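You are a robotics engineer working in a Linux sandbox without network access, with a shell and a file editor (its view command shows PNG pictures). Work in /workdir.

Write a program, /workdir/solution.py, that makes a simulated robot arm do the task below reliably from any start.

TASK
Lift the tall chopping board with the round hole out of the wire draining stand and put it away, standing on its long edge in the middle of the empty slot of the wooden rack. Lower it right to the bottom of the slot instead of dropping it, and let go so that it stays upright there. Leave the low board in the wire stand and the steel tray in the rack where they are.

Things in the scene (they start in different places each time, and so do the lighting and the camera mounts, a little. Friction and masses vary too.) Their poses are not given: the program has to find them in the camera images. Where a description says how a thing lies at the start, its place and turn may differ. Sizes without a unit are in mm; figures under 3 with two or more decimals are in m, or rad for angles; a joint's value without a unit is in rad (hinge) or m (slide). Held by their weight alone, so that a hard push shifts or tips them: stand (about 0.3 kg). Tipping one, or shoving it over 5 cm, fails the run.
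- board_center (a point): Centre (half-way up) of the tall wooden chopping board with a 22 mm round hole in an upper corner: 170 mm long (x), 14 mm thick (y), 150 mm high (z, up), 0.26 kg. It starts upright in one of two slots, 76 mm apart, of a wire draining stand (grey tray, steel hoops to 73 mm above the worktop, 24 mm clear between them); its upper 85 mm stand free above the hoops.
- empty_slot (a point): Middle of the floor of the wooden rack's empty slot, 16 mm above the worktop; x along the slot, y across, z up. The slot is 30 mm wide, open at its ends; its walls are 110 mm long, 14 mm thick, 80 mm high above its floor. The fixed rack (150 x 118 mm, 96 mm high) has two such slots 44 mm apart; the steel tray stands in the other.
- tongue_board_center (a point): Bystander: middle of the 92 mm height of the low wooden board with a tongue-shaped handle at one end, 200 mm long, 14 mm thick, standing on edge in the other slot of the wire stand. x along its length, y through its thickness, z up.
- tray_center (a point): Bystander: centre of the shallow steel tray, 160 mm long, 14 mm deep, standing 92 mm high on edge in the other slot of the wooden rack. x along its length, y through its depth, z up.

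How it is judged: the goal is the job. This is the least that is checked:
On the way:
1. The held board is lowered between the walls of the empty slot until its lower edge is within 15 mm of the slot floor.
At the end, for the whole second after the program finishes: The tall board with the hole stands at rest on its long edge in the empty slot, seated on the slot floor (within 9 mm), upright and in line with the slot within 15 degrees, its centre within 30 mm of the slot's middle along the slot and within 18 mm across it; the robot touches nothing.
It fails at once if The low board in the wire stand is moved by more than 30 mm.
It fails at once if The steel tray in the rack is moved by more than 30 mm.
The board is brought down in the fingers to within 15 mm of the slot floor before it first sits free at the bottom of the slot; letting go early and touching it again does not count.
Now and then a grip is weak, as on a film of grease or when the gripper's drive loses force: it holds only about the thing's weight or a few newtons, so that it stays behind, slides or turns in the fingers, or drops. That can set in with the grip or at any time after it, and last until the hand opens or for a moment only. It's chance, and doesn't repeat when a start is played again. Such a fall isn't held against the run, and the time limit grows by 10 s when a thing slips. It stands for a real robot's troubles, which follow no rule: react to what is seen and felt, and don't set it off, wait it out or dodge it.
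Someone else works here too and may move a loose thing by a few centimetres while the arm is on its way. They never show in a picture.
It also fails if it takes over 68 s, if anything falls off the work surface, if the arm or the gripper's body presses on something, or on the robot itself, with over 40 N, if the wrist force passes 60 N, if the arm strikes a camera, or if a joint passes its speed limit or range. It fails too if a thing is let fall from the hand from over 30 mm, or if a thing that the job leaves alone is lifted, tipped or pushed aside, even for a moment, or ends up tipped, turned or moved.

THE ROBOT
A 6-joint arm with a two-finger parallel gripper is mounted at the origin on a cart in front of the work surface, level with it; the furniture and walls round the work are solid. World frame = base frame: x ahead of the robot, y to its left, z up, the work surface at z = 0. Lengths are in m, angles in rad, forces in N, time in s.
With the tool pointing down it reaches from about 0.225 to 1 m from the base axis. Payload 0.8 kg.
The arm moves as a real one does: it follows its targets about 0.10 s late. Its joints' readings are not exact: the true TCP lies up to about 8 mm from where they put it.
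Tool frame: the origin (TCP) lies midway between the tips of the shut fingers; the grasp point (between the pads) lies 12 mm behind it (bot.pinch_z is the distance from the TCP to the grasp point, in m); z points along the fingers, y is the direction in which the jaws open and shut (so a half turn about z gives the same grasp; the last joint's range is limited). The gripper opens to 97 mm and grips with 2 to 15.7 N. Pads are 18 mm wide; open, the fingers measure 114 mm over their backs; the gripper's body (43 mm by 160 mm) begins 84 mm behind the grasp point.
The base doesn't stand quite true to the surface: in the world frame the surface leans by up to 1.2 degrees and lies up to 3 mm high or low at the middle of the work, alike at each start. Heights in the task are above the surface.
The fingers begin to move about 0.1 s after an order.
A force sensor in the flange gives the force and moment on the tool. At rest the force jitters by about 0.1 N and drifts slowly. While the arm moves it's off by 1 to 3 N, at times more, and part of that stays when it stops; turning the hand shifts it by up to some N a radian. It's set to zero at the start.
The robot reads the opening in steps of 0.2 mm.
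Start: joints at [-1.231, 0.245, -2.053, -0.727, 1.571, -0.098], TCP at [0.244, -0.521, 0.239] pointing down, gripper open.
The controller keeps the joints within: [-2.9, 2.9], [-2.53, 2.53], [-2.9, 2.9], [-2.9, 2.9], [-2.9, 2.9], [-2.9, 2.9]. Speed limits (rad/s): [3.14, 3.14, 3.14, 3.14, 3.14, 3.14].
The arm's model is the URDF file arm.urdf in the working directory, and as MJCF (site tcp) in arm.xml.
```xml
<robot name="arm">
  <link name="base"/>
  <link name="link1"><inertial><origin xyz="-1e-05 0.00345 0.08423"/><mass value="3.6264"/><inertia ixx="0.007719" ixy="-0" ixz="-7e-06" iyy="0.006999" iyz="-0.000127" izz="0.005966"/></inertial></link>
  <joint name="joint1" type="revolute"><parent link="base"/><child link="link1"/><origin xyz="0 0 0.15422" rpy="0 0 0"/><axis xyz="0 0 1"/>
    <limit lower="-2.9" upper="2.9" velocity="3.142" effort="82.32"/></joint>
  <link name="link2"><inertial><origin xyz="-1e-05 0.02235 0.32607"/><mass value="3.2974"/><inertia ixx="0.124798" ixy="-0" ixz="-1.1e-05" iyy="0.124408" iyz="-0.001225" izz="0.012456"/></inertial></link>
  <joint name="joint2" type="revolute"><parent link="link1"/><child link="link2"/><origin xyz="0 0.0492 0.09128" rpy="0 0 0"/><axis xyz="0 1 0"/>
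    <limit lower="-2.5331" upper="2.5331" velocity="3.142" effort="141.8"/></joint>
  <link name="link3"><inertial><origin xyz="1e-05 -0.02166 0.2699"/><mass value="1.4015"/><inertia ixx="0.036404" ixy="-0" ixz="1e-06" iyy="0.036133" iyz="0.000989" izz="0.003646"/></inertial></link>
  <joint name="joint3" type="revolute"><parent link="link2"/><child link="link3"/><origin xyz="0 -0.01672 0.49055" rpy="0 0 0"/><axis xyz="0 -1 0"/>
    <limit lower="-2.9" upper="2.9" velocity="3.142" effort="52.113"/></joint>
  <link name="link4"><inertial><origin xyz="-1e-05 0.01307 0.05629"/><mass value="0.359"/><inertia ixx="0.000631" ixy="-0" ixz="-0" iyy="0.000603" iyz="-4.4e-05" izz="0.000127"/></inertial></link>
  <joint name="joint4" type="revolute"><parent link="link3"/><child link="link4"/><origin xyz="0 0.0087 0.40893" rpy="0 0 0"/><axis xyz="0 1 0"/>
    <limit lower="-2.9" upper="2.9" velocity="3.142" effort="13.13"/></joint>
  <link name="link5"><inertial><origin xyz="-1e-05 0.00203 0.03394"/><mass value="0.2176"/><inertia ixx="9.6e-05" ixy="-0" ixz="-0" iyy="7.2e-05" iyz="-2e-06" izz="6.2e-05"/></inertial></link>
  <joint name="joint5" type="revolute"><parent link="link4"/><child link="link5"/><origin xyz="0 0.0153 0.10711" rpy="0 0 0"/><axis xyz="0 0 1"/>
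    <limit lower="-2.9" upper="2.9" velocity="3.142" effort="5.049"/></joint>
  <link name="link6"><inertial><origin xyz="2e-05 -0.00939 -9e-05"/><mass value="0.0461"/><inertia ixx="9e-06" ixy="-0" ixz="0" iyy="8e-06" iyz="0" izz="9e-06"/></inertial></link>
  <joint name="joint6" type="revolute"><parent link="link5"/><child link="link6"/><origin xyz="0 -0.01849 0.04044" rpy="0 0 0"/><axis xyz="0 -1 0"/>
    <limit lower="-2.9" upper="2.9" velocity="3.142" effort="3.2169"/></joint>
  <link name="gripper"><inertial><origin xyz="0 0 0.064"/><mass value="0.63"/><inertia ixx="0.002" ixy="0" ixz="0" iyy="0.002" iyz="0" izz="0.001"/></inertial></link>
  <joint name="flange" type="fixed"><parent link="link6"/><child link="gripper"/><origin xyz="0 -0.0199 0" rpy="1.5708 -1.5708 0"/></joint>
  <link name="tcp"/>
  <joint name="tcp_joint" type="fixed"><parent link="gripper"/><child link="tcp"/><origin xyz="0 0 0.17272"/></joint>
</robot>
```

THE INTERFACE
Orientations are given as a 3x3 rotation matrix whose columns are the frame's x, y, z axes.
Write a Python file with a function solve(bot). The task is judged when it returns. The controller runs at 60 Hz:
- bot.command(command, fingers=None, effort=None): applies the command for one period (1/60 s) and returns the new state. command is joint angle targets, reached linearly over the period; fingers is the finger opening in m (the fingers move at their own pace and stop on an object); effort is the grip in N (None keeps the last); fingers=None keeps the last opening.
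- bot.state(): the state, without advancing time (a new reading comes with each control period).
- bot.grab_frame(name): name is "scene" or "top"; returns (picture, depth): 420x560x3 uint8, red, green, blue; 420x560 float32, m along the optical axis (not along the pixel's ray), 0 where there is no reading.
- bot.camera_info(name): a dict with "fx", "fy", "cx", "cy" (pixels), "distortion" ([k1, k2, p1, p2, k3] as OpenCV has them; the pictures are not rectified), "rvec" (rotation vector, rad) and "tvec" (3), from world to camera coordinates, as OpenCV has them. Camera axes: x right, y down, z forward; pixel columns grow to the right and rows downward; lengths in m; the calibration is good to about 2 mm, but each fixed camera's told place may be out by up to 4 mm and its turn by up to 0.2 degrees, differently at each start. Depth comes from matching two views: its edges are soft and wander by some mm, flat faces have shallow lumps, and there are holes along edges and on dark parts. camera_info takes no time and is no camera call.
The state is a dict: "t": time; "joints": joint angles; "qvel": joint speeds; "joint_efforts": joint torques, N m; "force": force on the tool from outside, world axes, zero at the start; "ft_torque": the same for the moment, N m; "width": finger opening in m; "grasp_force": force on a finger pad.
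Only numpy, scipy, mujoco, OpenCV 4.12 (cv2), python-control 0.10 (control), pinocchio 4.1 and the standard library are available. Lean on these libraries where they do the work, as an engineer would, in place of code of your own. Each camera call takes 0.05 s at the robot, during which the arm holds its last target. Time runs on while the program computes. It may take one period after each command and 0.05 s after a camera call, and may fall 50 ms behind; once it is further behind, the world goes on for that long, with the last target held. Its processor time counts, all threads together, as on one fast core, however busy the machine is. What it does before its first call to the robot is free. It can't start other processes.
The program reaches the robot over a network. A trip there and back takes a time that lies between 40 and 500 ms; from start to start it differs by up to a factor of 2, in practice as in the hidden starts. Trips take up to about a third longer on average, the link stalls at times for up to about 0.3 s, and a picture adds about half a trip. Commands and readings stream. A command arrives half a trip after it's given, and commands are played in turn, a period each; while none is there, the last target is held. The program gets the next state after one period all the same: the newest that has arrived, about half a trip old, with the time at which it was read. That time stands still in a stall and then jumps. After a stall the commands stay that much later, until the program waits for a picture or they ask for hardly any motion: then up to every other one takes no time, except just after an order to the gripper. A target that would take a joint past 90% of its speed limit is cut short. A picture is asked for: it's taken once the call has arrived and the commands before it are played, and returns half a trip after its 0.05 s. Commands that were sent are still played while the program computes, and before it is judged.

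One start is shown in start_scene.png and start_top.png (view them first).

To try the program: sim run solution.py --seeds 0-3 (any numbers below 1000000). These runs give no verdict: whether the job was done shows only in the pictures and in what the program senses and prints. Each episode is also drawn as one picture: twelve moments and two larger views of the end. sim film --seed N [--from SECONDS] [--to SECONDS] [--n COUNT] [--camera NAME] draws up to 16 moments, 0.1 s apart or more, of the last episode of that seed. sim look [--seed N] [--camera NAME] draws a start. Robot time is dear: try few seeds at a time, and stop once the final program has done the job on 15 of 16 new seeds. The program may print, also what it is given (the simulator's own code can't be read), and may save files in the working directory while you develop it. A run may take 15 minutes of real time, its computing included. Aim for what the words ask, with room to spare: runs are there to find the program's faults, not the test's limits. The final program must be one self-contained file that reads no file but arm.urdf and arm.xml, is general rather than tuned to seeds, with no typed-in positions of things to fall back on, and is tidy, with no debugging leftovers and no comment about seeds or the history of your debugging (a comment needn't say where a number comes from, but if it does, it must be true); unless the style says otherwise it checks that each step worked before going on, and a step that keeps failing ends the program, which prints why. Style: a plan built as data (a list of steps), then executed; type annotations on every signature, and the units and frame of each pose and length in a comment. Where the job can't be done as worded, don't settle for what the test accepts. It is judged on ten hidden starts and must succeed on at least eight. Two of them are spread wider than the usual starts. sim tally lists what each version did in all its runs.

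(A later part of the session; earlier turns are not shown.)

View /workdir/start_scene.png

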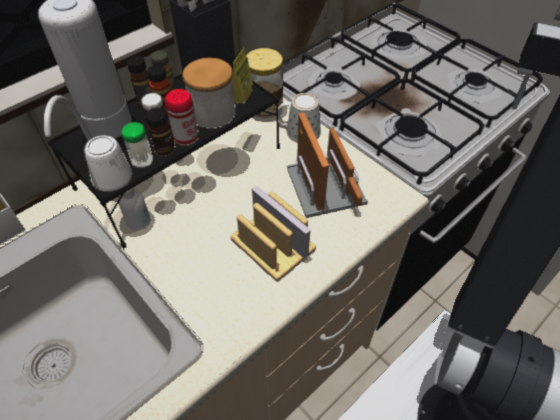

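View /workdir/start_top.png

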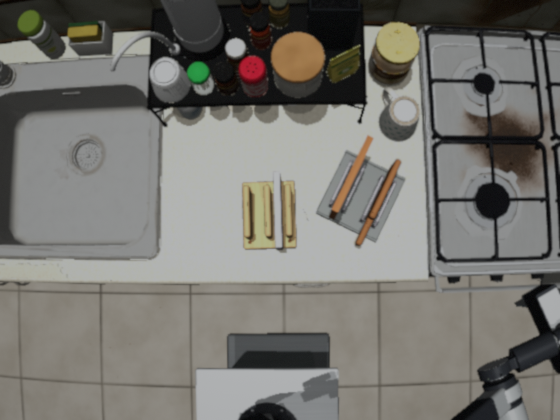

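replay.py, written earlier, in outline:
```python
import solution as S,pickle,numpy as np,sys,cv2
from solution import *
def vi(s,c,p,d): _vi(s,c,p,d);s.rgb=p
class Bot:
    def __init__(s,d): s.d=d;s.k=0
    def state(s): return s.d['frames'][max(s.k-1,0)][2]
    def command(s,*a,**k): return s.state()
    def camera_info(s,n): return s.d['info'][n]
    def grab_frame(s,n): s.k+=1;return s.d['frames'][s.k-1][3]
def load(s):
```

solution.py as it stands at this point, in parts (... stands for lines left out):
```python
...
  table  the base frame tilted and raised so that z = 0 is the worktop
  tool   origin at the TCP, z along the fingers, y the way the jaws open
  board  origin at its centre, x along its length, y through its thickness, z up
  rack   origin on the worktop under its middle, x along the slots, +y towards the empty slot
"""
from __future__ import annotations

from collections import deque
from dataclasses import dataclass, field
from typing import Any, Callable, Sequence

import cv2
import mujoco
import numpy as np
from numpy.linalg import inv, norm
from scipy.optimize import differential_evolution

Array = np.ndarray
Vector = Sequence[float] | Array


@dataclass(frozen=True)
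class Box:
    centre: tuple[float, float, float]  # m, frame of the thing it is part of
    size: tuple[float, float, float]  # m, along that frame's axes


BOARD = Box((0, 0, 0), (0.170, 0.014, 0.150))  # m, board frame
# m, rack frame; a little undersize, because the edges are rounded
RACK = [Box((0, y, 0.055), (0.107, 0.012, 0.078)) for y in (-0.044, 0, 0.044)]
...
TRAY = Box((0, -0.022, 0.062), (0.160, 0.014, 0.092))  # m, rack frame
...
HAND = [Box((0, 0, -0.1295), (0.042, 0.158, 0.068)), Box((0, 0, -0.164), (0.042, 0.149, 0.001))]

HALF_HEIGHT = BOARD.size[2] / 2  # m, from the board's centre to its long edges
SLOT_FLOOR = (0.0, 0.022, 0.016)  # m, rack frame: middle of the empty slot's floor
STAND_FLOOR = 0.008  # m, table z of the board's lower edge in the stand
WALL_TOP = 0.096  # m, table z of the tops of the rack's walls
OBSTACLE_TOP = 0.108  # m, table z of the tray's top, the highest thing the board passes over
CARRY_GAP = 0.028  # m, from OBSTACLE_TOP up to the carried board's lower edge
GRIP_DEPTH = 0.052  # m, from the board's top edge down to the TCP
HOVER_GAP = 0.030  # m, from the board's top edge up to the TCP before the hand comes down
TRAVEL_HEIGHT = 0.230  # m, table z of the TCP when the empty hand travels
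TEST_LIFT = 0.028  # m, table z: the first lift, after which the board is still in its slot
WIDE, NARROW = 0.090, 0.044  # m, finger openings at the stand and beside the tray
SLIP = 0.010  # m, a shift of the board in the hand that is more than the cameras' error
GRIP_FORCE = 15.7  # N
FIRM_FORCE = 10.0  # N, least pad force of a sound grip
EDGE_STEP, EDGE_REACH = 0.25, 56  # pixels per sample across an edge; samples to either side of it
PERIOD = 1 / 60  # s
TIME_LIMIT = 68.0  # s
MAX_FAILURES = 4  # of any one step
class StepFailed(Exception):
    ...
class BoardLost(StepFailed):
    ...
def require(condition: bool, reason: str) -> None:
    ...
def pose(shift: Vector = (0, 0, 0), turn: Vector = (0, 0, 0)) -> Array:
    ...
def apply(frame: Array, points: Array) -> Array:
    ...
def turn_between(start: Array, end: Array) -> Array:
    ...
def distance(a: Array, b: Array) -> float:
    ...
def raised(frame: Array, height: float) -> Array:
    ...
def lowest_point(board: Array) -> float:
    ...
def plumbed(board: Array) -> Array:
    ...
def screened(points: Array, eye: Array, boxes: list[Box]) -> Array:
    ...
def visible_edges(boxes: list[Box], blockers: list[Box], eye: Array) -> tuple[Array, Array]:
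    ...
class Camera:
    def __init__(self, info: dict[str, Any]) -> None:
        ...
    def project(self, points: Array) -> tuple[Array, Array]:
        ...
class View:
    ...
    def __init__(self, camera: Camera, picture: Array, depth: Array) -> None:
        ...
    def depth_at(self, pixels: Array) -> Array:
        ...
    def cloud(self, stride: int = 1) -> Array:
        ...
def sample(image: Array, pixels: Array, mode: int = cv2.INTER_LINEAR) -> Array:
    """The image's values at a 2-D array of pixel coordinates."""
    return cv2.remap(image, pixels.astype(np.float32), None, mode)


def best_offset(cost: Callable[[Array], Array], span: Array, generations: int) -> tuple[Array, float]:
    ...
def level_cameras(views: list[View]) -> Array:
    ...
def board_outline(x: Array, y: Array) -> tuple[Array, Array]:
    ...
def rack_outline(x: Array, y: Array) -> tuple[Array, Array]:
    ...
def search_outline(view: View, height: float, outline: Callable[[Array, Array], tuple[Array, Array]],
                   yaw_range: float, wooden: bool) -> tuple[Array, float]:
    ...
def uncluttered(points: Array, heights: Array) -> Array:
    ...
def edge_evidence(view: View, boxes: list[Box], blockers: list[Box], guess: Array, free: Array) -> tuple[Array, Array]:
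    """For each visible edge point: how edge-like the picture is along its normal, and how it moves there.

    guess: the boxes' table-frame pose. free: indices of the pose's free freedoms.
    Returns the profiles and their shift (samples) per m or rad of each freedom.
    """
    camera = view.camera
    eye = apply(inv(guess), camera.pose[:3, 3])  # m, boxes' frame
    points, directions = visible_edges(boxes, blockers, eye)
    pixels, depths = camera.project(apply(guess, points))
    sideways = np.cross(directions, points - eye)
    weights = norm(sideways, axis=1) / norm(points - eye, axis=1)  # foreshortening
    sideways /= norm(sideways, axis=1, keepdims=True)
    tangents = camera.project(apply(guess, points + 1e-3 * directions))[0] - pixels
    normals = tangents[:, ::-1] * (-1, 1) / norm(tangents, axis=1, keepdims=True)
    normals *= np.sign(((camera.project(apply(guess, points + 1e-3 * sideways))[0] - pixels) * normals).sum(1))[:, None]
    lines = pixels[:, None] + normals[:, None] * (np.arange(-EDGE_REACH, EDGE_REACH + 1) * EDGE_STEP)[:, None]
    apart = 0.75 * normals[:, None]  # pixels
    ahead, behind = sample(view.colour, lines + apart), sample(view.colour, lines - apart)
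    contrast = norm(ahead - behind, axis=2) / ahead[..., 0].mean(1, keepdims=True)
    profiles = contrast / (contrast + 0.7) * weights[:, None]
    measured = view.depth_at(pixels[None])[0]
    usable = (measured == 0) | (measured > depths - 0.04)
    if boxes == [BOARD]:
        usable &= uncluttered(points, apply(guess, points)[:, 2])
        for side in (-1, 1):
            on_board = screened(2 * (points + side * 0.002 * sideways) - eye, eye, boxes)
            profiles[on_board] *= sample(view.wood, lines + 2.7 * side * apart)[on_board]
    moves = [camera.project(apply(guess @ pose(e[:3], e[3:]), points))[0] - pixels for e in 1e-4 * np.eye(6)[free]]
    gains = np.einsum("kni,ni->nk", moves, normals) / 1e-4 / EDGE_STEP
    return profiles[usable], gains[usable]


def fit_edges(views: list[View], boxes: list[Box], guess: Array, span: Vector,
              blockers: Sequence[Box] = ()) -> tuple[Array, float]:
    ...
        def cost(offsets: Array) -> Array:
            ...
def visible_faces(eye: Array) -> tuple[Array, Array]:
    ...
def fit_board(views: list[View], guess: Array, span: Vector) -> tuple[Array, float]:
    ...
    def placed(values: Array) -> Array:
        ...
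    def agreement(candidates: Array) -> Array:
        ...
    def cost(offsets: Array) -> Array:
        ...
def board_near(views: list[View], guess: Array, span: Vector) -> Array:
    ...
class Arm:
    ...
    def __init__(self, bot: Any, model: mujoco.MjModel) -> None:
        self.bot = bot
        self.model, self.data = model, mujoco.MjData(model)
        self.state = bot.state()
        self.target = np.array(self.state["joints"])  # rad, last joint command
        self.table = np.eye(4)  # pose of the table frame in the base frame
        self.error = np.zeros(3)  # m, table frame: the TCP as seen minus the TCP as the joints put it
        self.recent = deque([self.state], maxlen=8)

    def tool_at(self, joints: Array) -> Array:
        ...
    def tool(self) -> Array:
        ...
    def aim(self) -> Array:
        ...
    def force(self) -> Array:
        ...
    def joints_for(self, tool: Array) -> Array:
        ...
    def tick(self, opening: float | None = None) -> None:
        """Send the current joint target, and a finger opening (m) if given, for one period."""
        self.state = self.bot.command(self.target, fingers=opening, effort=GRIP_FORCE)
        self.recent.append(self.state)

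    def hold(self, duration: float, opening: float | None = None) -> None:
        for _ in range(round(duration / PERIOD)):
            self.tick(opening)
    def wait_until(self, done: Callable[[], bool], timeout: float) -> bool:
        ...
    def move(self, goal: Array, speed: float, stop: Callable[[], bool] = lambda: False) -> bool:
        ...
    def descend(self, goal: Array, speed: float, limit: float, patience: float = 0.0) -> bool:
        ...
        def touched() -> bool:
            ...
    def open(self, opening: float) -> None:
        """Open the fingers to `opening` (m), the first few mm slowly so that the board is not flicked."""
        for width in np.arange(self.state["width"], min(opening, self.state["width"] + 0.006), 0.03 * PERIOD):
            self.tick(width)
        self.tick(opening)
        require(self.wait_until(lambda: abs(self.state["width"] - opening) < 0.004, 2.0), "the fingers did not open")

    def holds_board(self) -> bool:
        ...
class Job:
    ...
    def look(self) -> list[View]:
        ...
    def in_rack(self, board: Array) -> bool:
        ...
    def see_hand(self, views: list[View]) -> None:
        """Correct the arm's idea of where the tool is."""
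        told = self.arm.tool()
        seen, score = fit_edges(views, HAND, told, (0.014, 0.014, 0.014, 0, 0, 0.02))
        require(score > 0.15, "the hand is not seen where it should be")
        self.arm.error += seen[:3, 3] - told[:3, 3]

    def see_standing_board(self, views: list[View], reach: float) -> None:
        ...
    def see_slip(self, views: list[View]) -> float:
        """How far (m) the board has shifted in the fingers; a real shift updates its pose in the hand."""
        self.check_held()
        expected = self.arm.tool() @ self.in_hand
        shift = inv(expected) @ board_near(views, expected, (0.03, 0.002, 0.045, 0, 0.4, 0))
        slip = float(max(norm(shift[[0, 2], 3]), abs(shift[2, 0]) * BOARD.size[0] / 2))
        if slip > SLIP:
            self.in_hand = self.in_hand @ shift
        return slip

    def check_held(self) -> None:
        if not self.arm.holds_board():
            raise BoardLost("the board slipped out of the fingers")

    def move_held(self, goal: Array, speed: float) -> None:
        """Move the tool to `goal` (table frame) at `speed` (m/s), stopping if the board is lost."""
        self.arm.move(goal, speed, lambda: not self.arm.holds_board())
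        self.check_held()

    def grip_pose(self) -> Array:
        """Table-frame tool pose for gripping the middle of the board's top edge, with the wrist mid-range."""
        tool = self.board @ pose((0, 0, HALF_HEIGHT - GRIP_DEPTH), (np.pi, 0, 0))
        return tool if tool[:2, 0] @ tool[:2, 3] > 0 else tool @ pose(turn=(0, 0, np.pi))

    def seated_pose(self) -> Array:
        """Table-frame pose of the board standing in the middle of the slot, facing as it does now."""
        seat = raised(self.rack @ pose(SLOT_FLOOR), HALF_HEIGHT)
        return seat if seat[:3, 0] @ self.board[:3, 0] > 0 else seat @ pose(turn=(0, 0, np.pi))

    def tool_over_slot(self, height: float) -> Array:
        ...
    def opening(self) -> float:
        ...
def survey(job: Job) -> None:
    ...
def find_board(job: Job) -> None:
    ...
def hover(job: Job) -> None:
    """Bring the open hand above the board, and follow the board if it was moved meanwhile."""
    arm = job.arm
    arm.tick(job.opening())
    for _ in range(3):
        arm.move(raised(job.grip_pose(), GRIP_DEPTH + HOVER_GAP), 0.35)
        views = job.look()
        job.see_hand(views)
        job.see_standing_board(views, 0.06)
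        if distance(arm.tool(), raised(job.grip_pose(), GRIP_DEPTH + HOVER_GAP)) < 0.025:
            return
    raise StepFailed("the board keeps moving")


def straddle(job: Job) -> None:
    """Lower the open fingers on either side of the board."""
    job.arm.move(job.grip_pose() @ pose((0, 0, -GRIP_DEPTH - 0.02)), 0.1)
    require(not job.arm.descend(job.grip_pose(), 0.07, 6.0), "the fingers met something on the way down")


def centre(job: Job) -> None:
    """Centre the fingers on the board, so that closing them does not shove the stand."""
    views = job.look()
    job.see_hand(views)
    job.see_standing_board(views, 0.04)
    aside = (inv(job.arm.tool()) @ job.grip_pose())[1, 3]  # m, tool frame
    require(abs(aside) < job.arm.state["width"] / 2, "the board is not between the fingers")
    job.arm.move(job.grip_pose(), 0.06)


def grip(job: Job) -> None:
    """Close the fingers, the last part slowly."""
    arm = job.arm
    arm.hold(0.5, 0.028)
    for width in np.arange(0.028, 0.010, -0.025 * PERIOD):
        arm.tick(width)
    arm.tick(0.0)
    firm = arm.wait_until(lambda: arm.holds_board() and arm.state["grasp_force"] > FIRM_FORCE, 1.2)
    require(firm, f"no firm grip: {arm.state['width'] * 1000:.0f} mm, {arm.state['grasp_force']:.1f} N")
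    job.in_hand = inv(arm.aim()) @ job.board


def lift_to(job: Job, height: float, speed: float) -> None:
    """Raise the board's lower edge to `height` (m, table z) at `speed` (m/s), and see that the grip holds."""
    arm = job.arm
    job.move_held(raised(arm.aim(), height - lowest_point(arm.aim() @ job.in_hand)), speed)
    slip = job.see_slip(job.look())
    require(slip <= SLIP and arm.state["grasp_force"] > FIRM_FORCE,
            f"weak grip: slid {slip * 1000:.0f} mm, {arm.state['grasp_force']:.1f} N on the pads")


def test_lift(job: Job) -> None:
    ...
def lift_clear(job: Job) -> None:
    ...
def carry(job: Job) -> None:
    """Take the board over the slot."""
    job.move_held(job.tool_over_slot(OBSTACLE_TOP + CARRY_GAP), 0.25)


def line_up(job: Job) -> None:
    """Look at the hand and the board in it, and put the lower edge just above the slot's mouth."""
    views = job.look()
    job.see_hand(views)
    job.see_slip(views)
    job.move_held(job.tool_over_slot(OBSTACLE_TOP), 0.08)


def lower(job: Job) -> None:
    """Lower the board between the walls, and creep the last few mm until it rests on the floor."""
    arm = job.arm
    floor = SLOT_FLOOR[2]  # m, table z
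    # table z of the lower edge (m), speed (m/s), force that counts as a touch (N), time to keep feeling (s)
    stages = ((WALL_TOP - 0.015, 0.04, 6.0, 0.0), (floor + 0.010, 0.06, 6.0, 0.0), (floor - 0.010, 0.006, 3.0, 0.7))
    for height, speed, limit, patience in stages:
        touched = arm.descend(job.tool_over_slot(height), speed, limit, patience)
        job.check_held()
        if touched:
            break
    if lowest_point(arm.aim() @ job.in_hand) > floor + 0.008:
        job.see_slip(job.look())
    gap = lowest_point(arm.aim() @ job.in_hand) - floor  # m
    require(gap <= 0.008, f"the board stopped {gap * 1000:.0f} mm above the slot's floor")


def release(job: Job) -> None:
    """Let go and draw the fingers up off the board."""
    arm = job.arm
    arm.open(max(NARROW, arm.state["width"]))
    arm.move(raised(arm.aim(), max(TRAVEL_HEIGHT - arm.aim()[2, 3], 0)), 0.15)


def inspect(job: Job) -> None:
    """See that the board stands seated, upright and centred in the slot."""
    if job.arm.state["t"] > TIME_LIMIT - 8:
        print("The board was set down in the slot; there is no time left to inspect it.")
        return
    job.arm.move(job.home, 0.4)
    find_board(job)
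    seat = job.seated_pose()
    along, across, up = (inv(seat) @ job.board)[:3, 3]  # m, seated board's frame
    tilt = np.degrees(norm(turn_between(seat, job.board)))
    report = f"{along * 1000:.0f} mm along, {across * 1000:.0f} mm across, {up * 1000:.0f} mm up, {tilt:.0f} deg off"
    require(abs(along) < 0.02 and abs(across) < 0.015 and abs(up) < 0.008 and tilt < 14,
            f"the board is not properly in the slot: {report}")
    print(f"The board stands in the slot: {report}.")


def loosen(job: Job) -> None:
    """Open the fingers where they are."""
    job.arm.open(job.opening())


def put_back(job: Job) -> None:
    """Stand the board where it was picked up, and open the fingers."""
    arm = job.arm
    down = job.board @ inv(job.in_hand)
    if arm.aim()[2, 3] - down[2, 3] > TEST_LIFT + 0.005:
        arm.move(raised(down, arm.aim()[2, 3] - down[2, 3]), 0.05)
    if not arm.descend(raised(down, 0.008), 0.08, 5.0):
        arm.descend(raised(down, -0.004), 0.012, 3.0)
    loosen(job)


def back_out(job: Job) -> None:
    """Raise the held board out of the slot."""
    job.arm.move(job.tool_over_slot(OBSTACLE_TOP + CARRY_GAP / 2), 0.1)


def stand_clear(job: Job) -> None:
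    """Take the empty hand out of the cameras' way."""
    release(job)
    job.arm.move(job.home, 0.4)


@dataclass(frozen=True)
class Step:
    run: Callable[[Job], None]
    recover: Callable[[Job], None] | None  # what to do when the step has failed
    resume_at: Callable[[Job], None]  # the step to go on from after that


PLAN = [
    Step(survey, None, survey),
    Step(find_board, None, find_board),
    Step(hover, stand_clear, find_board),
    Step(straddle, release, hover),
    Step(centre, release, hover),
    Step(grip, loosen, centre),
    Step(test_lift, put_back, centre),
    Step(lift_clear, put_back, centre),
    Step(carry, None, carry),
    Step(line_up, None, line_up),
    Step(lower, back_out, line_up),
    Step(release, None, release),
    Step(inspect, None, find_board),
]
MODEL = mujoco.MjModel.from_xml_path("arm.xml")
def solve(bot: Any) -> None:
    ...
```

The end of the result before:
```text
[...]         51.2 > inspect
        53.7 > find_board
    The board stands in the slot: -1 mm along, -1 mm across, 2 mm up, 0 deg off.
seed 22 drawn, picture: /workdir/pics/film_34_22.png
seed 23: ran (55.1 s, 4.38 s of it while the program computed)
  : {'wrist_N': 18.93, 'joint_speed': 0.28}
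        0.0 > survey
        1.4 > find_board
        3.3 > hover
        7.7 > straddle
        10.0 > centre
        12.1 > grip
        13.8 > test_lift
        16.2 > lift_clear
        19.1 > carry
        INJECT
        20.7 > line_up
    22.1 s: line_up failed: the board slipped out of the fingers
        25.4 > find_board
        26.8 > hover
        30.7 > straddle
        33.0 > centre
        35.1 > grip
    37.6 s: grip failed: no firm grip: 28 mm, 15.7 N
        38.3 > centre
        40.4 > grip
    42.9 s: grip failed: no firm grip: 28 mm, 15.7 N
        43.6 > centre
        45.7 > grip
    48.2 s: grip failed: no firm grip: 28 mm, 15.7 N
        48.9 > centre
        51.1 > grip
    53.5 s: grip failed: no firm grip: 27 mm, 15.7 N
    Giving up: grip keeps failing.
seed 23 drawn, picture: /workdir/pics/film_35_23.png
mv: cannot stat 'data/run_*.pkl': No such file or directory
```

```bash
cd /workdir; sim film --seed 21 --from 17 --to 22.3 --n 12; sim film --seed 23 --from 19.3 --to 21.5 --n 12
```

View /workdir/pics/film_35_23.png

View /workdir/pics/film_33_21.png

```text
picture: /workdir/pics/part_0_21.png
picture: /workdir/pics/part_1_23.png
```

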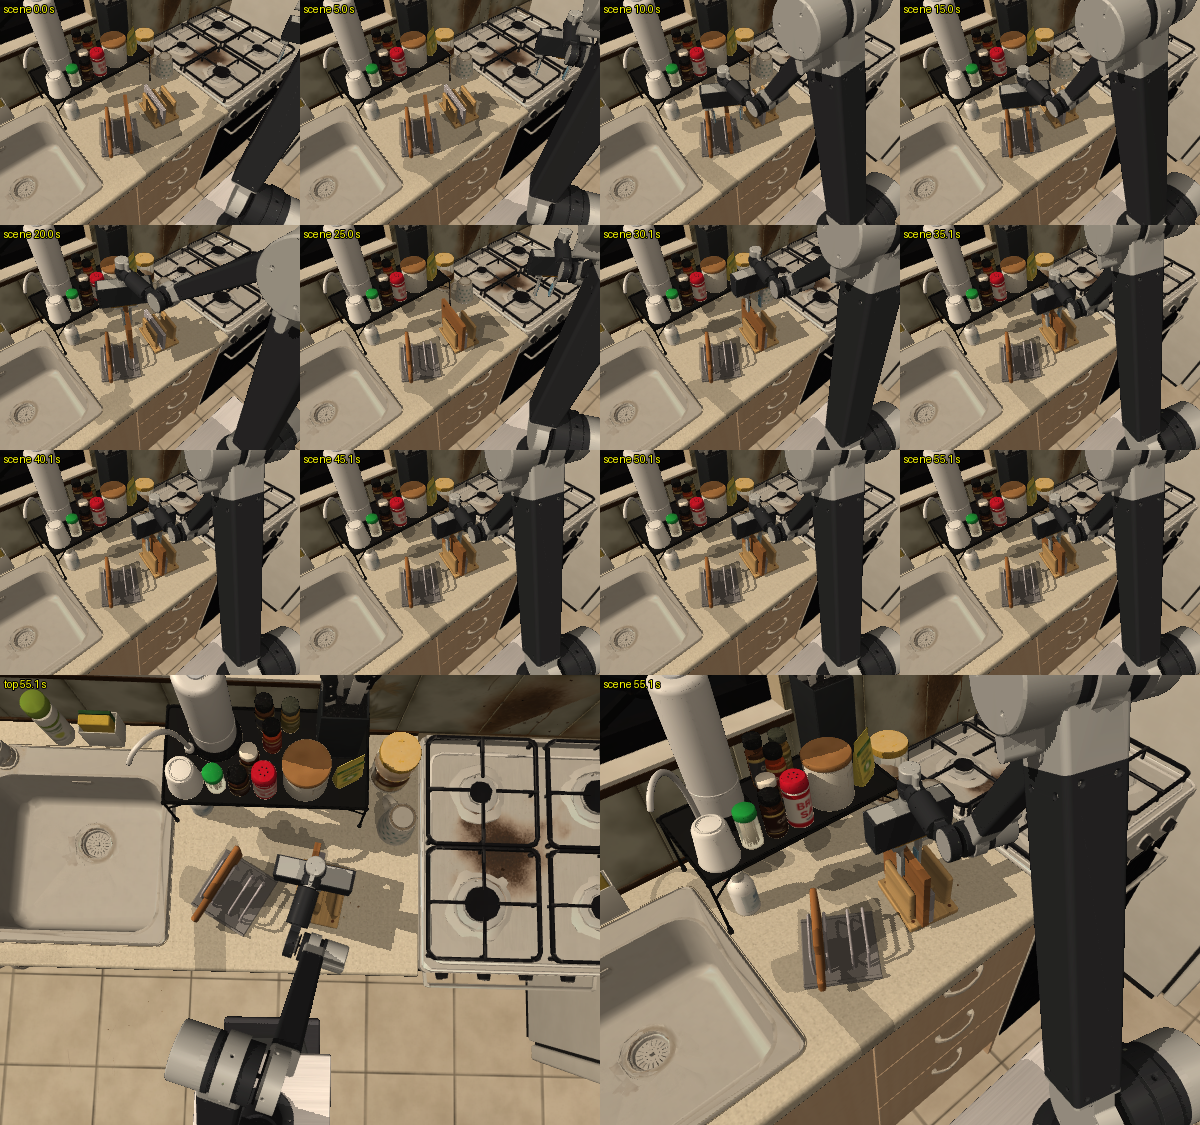

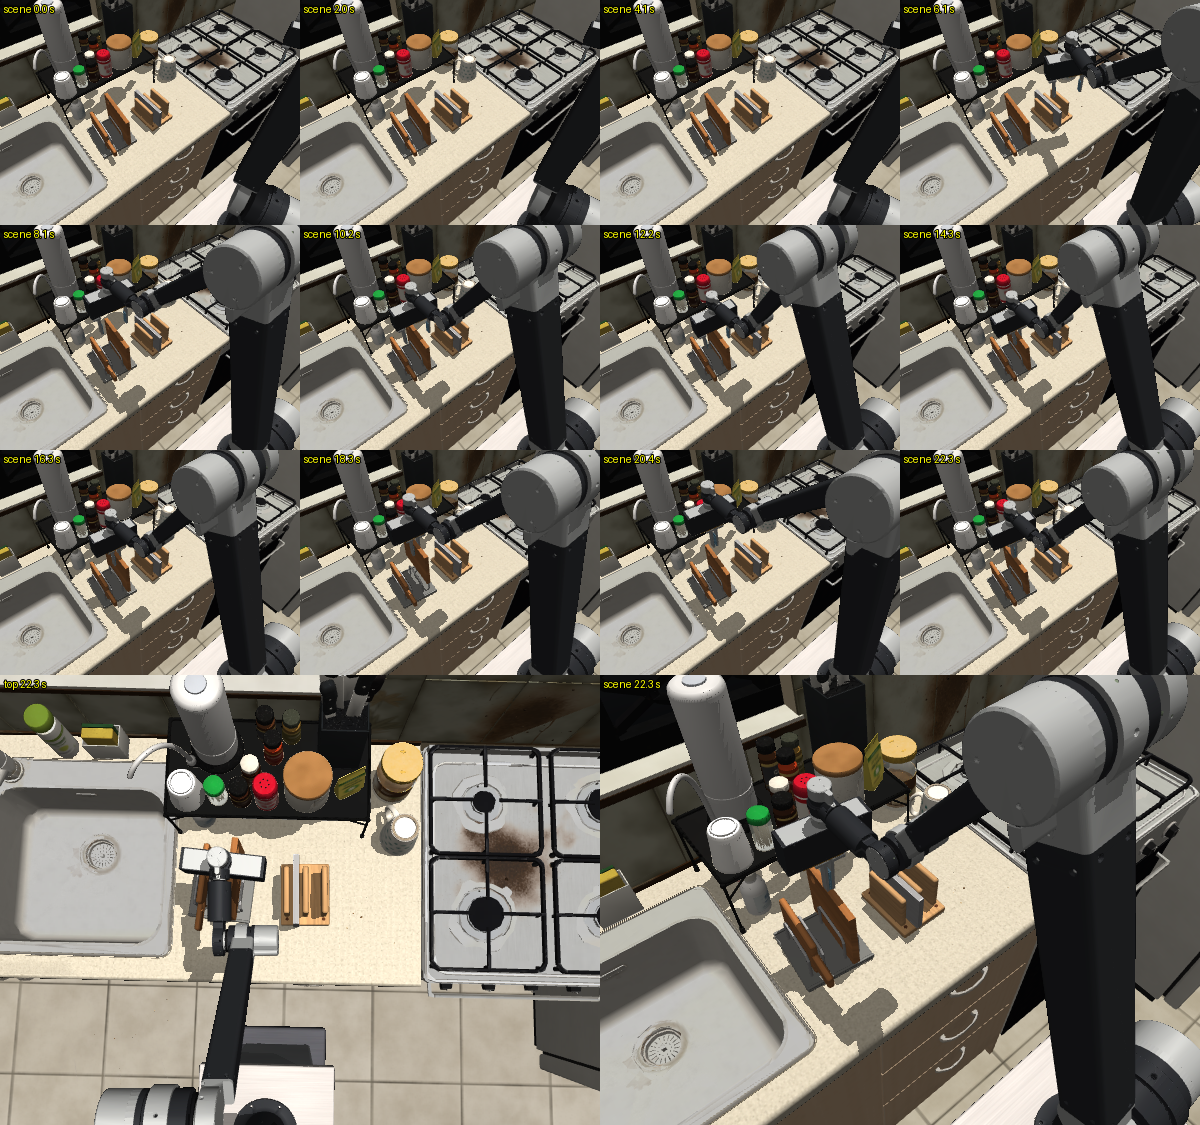

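```bash
cd /workdir; cat > hreg.py <<'E'
from replay import *
import multiprocessing as mp
cv2.setNumThreads(1)
def one(s):
    d,b,j=load(s);o=[];t=[]
    for k in range(1,6):
        b.k=2+2*k;V=j.look();j.arm.error[:]=0;T=j.arm.tool();H,sc=fit_edges(V,HAND,T,(.014,.014,.014,0,0,.02));o.append(f'{(H-T)[:3,3]*1e3} {sc:.2f}')
        if k in(2,5):
            for v in V:
                im=cv2.resize(v.rgb[...,::-1],None,fx=5,fy=5,interpolation=cv2.INTER_CUBIC)
                p,_=visible_edges(HAND,[],apply(inv(H),v.camera.pose[:3,3]))
                for u in v.camera.project(apply(H,p))[0]: cv2.circle(im,tuple(np.round((u+.5)*5-.5).astype(int)),1,(0,255,0),-1)
                u=v.camera.project(apply(H,np.array([0,0,-.14])))[0]*5;t.append(cv2.getRectSubPix(im,(700,500),(float(int(u[0])),float(int(u[1])))))
    return f'{s} '+' '.join(o),np.vstack([np.hstack(t[:2]),np.hstack(t[2:])])
with mp.Pool(4) as p: r=p.map(one,map(int,sys.argv[1:]))
print('\n'.join(x[0] for x in r));cv2.imwrite('pics/z.png',np.vstack([x[1] for x in r[:2]]))
E
OMP_NUM_THREADS=1 python3 hreg.py 14 18 1 2 3 6 7 8 9 11 12 13 15 16 17
```

View /workdir/pics/z.png

```text
14 [-0.3  8.2 12. ] 0.26 [-0.6  9.1 12.1] 0.27 [-0.2  8.6 11.2] 0.26 [ 0.7  8.2 10.9] 0.26 [2.5 4.6 8. ] 0.27
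18 [1.3 6.4 5.5] 0.29 [1.4 6.3 5.6] 0.29 [2.2 7.1 5.2] 0.30 [3.  5.1 4.3] 0.31 [2.4 4.1 5.5] 0.31
1 [2.2 5.2 4.4] 0.31 [1.8 5.8 4. ] 0.33 [2.5 6.5 4.2] 0.33 [3.3 5.  3.1] 0.34 [1.  5.3 5.7] 0.32
2 [1.2 6.2 4.2] 0.32 [1.4 6.  3.4] 0.34 [1.3 6.6 4.1] 0.33 [2.5 6.3 3.4] 0.32 [3.7 5.4 3. ] 0.35
3 [4.1 1.9 5.5] 0.32 [3.9 1.1 4.4] 0.33 [4.1 1.6 4.9] 0.34 [5.5 1.3 4.5] 0.33 [4.  2.2 3.7] 0.33
6 [3.5 2.7 7.6] 0.28 [3.1 2.7 7.4] 0.28 [3.3 3.  7.4] 0.28 [4.  3.2 7.4] 0.29 [6.1 1.8 6.7] 0.26
7 [0.8 5.2 4.6] 0.28 [0.1 4.8 5.7] 0.29 [0.5 6.3 5.5] 0.30 [1.6 5.  4.2] 0.30 [1.3 3.6 6.6] 0.31
8 [3.3 3.5 5. ] 0.32 [3.4 2.7 3.4] 0.32 [2.9 3.5 3.6] 0.31 [4.5 3.4 3.9] 0.32 [4.9 1.5 6.3] 0.27
9 [4.4 4.9 4. ] 0.26 [4.1 4.2 3.7] 0.27 [3.4 5.5 5.4] 0.28 [4.6 4.8 4.5] 0.27 [5.  4.5 4.1] 0.32
11 [-3.3  4.3  9.2] 0.30 [-2.6  2.6  7.6] 0.31 [-2.5  3.3  7.9] 0.31 [-1.2  3.   6.9] 0.31 [-2.4  3.2  6.1] 0.35
12 [1.3 4.5 8.1] 0.31 [1.3 4.1 6.5] 0.32 [1.2 4.7 8.3] 0.31 [2.4 4.  6.8] 0.31 [1.2 4.1 5.1] 0.35
13 [1.4 4.3 7. ] 0.31 [1.6 3.  5.9] 0.31 [2. 4. 6.] 0.31 [2.4 3.7 6.5] 0.32 [1.3 4.3 7.1] 0.30
15 [1.9 2.8 2.1] 0.30 [1.7 2.5 1.2] 0.31 [1.6 3.1 1.9] 0.31 [2.3 3.  1.4] 0.32 [3.8 0.9 0.5] 0.30
16 [2.7 3.4 2. ] 0.33 [2.  2.4 1.7] 0.34 [2.7 3.  1.5] 0.34 [3.6 2.7 1. ] 0.33 [1.1 3.3 2.8] 0.34
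17 [1.2 6.2 5. ] 0.32 [1.3 5.3 3.6] 0.33 [1.3 5.8 3.9] 0.33 [2.3 5.8 4.4] 0.32 [3.8 4.4 6.5] 0.29
```

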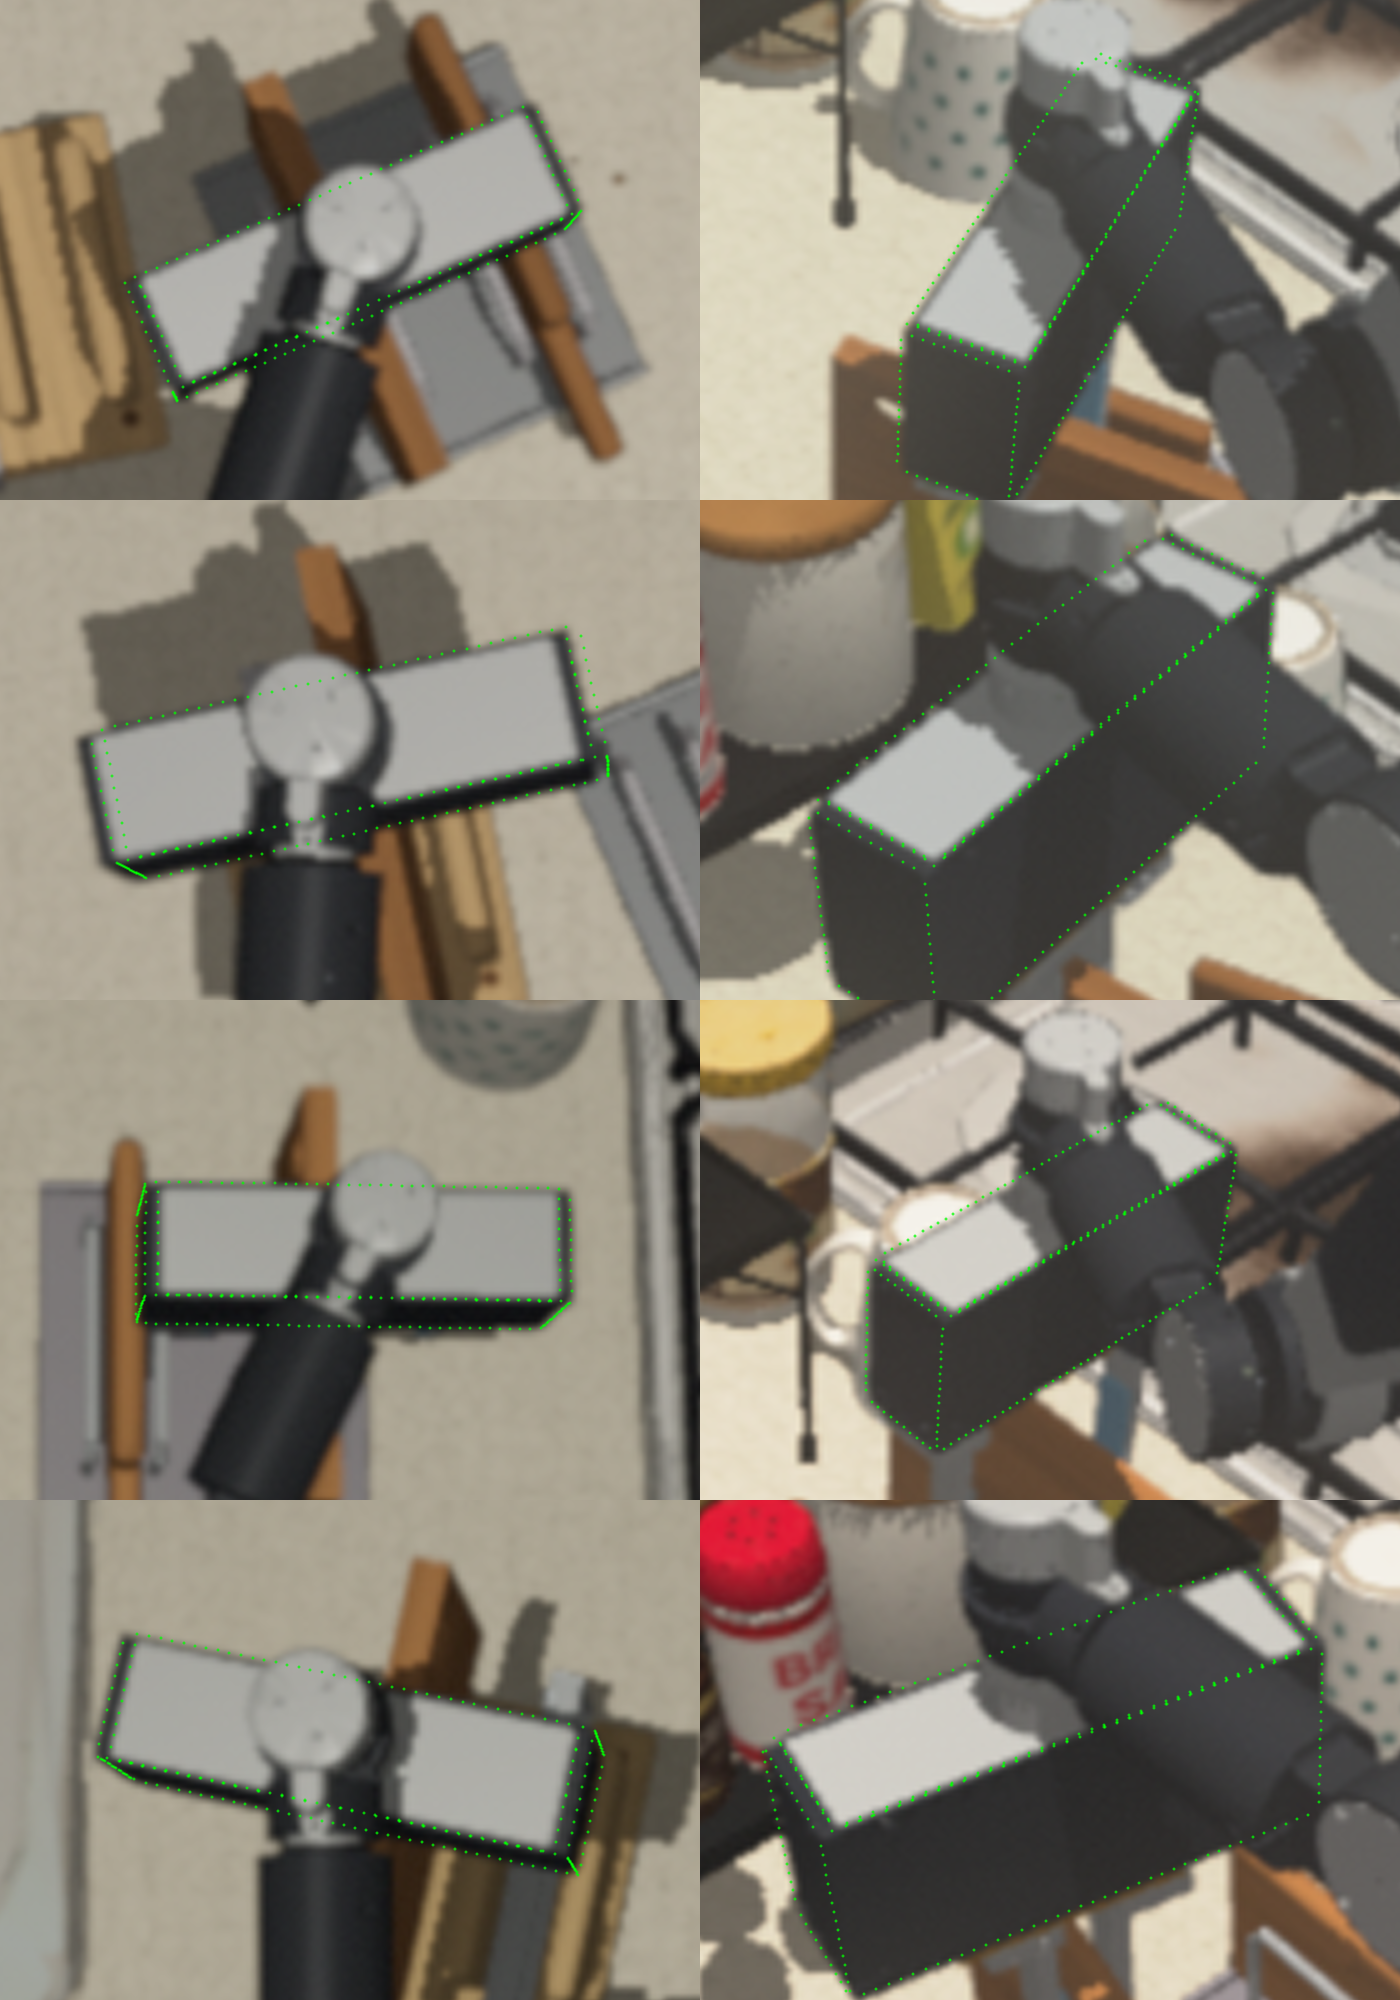

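```bash
cd /workdir; python3 - <<'E'
s=open('solution.py').read()
def rep(a,b):
    global s
    assert s.count(a)==1,a
    s=s.replace(a,b)
def between(a,b,new):
    global s
    i=s.index(a);j=s.index(b,i);s=s[:i]+new+s[j:]
rep('''    moves = [camera''','''    if boxes == HAND:
        # The plate and the body end close together: one is lighter towards the middle, the other darker.
        ends, on_plate = directions[:, 0] == 1, np.abs(points[:, 1]) < (HAND[0].size[1] + HAND[1].size[1]) / 4
        brightening = -np.sign(points[:, 1] * sideways[:, 1]) * np.where(on_plate, 1, -1)
        profiles[ends] *= ((ahead - behind)[..., 0] * brightening[:, None] > 0)[ends]
    moves = [camera''')
rep("None, mode)","None, mode, borderMode=cv2.BORDER_REPLICATE)")
rep("(0.014, 0.014, 0.014, 0, 0, 0.02)","(0.016, 0.016, 0.018, 0, 0, 0.02)")
rep("        self.recent = deque","        self.carrying = False\n        self.recent = deque")
rep('''for one period."""''','''for one period.

        Raises BoardLost as soon as the fingers shut while the board is being carried.
        """''')
rep("        self.recent.append(self.state)\n",'''        self.recent.append(self.state)
        if self.carrying and not self.holds_board():
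            self.carrying = False
            raise BoardLost("the board slipped out of the fingers")
''')
rep("        for width in np.arange(self.state","        self.carrying = False\n        for width in np.arange(self.state")
rep("        self.check_held()\n        expected","        expected")
between("    def check_held","    def grip_pose","")
rep("GRIP_DEPTH = 0.052  # m, from the board's top edge down to the TCP","GRIP_DEPTH = 0.052  # m, from the board's top edge down to the TCP\nRACK_GRIP_DEPTH = 0.038  # m, the same in the rack, where the fingers must stay above the tray")
between("    def grip_pose","    def seated_pose",'''    def tool_at_board(self, height: float) -> Array:
        """Table-frame tool pose `height` (m) above the middle of the board's top edge, with the wrist mid-range."""
        tool = self.board @ pose((0, 0, HALF_HEIGHT + height), (np.pi, 0, 0))
        return tool if tool[:2, 0] @ tool[:2, 3] > 0 else tool @ pose(turn=(0, 0, np.pi))

''')
rep("raised(job.grip_pose(), GRIP_DEPTH + HOVER_GAP), 0.35","job.tool_at_board(HOVER_GAP), 0.35")
rep("raised(job.grip_pose(), GRIP_DEPTH + HOVER_GAP))","job.tool_at_board(HOVER_GAP))")
between("def straddle","def grip(",'''def straddle(job: Job) -> None:
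    """Lower the open fingers on either side of the board, staying above its neighbours."""
    job.arm.move(job.tool_at_board(0.02), 0.1)
    touched = job.arm.descend(job.tool_at_board(-RACK_GRIP_DEPTH), 0.05, 6.0)
    require(not touched, "the fingers met something on the way down")


def centre(job: Job) -> None:
    """Centre the fingers on the board, so that closing them does not shove the stand."""
    arm = job.arm
    views = job.look()
    job.see_hand(views)
    job.see_standing_board(views, 0.05)
    goal = job.tool_at_board(-RACK_GRIP_DEPTH if job.in_rack(job.board) else -GRIP_DEPTH)
    require(abs((inv(arm.tool()) @ goal)[1, 3]) < arm.state["width"] / 2, "the board is not between the fingers")
    require(not arm.descend(goal, 0.04, 6.0), "the fingers met something beside the board")


''')
rep("    job.in_hand = inv(arm.aim()) @ job.board\n","    job.in_hand = inv(arm.aim()) @ job.board\n    arm.carrying = True\n")
rep("job.move_held(raised","arm.move(raised")
rep("job.move_held(job.tool_over_slot(OBSTACLE_TOP + CARRY_GAP)","job.arm.move(job.tool_over_slot(OBSTACLE_TOP + CARRY_GAP)")
rep("job.move_held(job.tool_over_slot(OBSTACLE_TOP), 0.08)","job.arm.move(job.tool_over_slot(OBSTACLE_TOP + 0.008), 0.08)")
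between("def lower(","def inspect",'''def set_down(job: Job, board: Array) -> float:
    """Lower the held board by feel towards resting at `board` (table frame); returns the gap (m) left under it."""
    arm = job.arm
    rest = board @ inv(job.in_hand)  # table frame, tool
    depth = HALF_HEIGHT - abs(job.in_hand[2, 3])  # m, from the board's top edge down to the TCP
    stages = (  # gap (m), speed (m/s), force that counts as a touch (N), time to keep feeling (s)
        (0.095, 0.08, 6.0, 0.0),
        (max(depth - 0.005, 0.012), 0.028, 6.0, 0.0),  # into the slot, where shut fingers could land on a fallen board
        (0.010, 0.05, 6.0, 0.0),
        (-0.010, 0.006, 3.0, 0.7),
    )
    for gap, speed, limit, patience in stages:
        goal = raised(rest, gap)
        if goal[2, 3] < arm.aim()[2, 3] and arm.descend(goal, speed, limit, patience):
            break
    return float(arm.aim()[2, 3] - rest[2, 3])


def lower(job: Job) -> None:
    """Lower the board between the walls until it rests on the slot's floor."""
    gap = set_down(job, job.seated_pose())
    if gap > 0.008:  # touched early: either the board has slid in the fingers or it is caught on something
        job.see_slip(job.look())
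        gap = lowest_point(job.arm.aim() @ job.in_hand) - SLOT_FLOOR[2]
    require(gap <= 0.008, f"the board stopped {gap * 1000:.0f} mm above the slot's floor")


def release(job: Job) -> None:
    """Let go of the board, if it is still held, and draw the fingers up."""
    arm = job.arm
    if arm.holds_board():
        arm.open(NARROW)
    arm.move(raised(arm.aim(), max(TRAVEL_HEIGHT - arm.aim()[2, 3], 0)), 0.15)


''')
between("def put_back","def back_out",'''def put_back(job: Job) -> None:
    """Stand the board where it was picked up, and open the fingers."""
    gap = (job.arm.aim() @ job.in_hand)[2, 3] - job.board[2, 3]  # m
    if gap > 0.005:
        job.arm.move(raised(job.board, gap) @ inv(job.in_hand), 0.05)
        set_down(job, job.board)
    loosen(job)


''')
s=s[:s.index("@dataclass(frozen=True)\nclass Step")]+'''Action = Callable[[Job], None]


@dataclass(frozen=True)
class Step:
    run: Action
    recover: Action | None  # what to do first when the step has failed
    resume_at: Action  # the step of the plan to go on from after that


PLAN = [
    Step(survey, None, survey),
    Step(find_board, None, find_board),
    Step(hover, stand_clear, find_board),
    Step(straddle, release, hover),
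    Step(centre, release, hover),
    Step(grip, loosen, centre),
    Step(test_lift, put_back, centre),
    Step(lift_clear, put_back, centre),
    Step(carry, None, carry),
    Step(line_up, None, line_up),
    Step(lower, back_out, line_up),
    Step(release, None, release),
    Step(inspect, None, find_board),
]
MODEL = mujoco.MjModel.from_xml_path("arm.xml")


def plan_after(step: Step, failure: StepFailed) -> list[Step]:
    """The steps left to do once `step` has failed."""
    recover, resume_at = (stand_clear, find_board) if isinstance(failure, BoardLost) else (step.recover, step.resume_at)
    remaining = PLAN[[other.run for other in PLAN].index(resume_at):]
    return [Step(recover, recover, resume_at), *remaining] if recover else remaining


def solve(bot: Any) -> None:
    job = Job(bot, Arm(bot, MODEL), {name: Camera(bot.camera_info(name)) for name in ("top", "scene")})
    failures: Counter[str] = Counter()
    steps = list(PLAN)
    while steps:
        step = steps.pop(0)
        name = step.run.__name__
        try:
            step.run(job)
        except StepFailed as failure:
            print(f"{job.arm.state['t']:.1f} s: {name} failed: {failure}")
            failures[name] += 1
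            if failures[name] >= MAX_FAILURES:
                print(f"Giving up: {name} keeps failing.")
                return
            steps = plan_after(step, failure)
'''
rep("import deque","import Counter, deque")
open('solution.py','w').write(s)
E
OMP_NUM_THREADS=1 python3 hreg.py 14 18 1 2 3 6 7 8 9 11 12 13 15 16 17
cat > marg.py <<'E'
from replay import *
import multiprocessing as mp
def one(s):
    d,b,j=load(s);b.k=0;V=j.look();o=[]
    g,sc=search_outline(V[0],.098,rack_outline,np.pi,False);y=np.arctan2(g[1,0],g[0,0])+np.pi
    rot=lambda x,Y:rack_outline(x*np.cos(y)+Y*np.sin(y),Y*np.cos(y)-x*np.sin(y))
    g2,s2=search_outline(V[0],.098,rot,2.6,False)
    g3,s3=search_outline(V[0],.098,rot,1,False)
    return f'{s} {sc:.2f} flipped {s3:.2f} {distance(g,g3)*1e3:.0f} board {search_outline(V[0],.158,board_outline,np.pi/2,True)[1]:.2f}'
with mp.Pool(4) as p: print('\n'.join(p.map(one,[1,2,3,4,6,7,8,9,10,11,12,13,14,15,16,17,18,20,22,23])))
E
OMP_NUM_THREADS=1 python3 marg.py
```

```text
14 [-0.3  8.3 11.6] 0.26 [-0.3  8.8 11.9] 0.27 [-0.2  8.6 11.3] 0.26 [ 0.9  8.8 10. ] 0.26 [ 0.7  7.5 10.4] 0.27
18 [1.7 5.9 5. ] 0.29 [1.4 6.7 5.7] 0.29 [2.  7.2 5.5] 0.29 [2.8 5.3 4.4] 0.30 [2.3 4.1 5.6] 0.31
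1 [2.5 5.2 3.9] 0.31 [1.6 5.5 4.3] 0.33 [2.3 6.7 4.8] 0.33 [3.2 5.1 3.6] 0.34 [1.1 5.  5.4] 0.32
2 [1.3 6.1 4. ] 0.31 [1.4 6.  3.4] 0.33 [1.3 6.6 4.1] 0.33 [2.4 6.2 3.4] 0.32 [3.6 5.4 3.1] 0.35
3 [4.2 1.8 5.4] 0.31 [3.9 1.  4.4] 0.33 [4.2 1.4 4.6] 0.33 [5.1 1.3 4.8] 0.33 [3.9 2.1 3.7] 0.33
6 [3.4 3.2 7.7] 0.28 [3.4 2.1 6.7] 0.28 [2.6 3.1 8.2] 0.27 [3.9 3.2 7.5] 0.28 [5.9 2.1 7.7] 0.25
7 [0.7 5.  4.9] 0.27 [0.3 4.7 5.4] 0.29 [0.7 6.2 4.7] 0.29 [1.  5.3 4.9] 0.29 [1.3 3.6 6.7] 0.31
8 [3.1 3.4 5.2] 0.31 [3.6 3.1 3. ] 0.32 [2.3 3.7 4.3] 0.30 [4.9 3.2 3.7] 0.31 [4.6 1.6 6.9] 0.26
9 [4.2 4.9 4.8] 0.25 [4.1 4.1 3.6] 0.26 [3.9 5.3 4.2] 0.27 [4.8 4.2 3.9] 0.25 [4.6 4.2 5.2] 0.31
11 [-3.3  4.3  9.1] 0.30 [-3.   2.7  7.7] 0.31 [-2.5  3.8  8.8] 0.30 [-1.2  3.   7.4] 0.31 [-2.5  2.8  6.1] 0.35
12 [1.4 4.7 7.8] 0.31 [1.  4.1 6.9] 0.31 [1.3 4.8 8.6] 0.31 [2.1 4.2 7.1] 0.31 [1.1 4.1 5.7] 0.34
13 [1.7 4.2 6.8] 0.31 [1.6 3.1 5.9] 0.31 [1.5 3.8 6.5] 0.31 [2.5 3.8 6.5] 0.31 [1.3 4.1 7.1] 0.30
15 [1.8 2.7 2.1] 0.30 [1.7 2.4 1.1] 0.31 [1.8 3.  1.8] 0.31 [2.4 2.8 1.1] 0.32 [3.5 0.8 0.7] 0.29
16 [2.6 3.2 2.1] 0.33 [2.  2.5 1.7] 0.34 [2.7 3.  1.5] 0.33 [3.5 3.  1.2] 0.32 [0.9 3.7 3.1] 0.33
17 [1.3 6.  4.8] 0.31 [1.1 5.  3.6] 0.32 [1.2 6.  4.5] 0.33 [2.3 5.8 4.4] 0.31 [3.8 4.4 6.4] 0.29
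1 0.68 flipped 0.55 46 board 0.72
2 0.69 flipped 0.58 46 board 0.84
3 0.74 flipped 0.57 44 board 0.56
4 0.80 flipped 0.64 45 board 0.72
6 0.82 flipped 0.67 48 board 0.80
7 0.69 flipped 0.59 44 board 0.76
8 0.86 flipped 0.69 45 board 0.76
9 0.71 flipped 0.59 45 board 0.83
10 0.89 flipped 0.73 45 board 0.64
11 0.74 flipped 0.57 46 board 0.82
12 0.72 flipped 0.56 45 board 0.73
13 0.77 flipped 0.60 45 board 0.54
14 0.70 flipped 0.57 45 board 0.64
15 0.84 flipped 0.65 45 board 0.78
16 0.77 flipped 0.60 48 board 0.63
17 0.87 flipped 0.69 44 board 0.76
18 0.77 flipped 0.60 45 board 0.71
20 0.71 flipped 0.53 44 board 0.74
22 0.77 flipped 0.59 44 board 0.82
23 0.65 flipped 0.52 45 board 0.80
```

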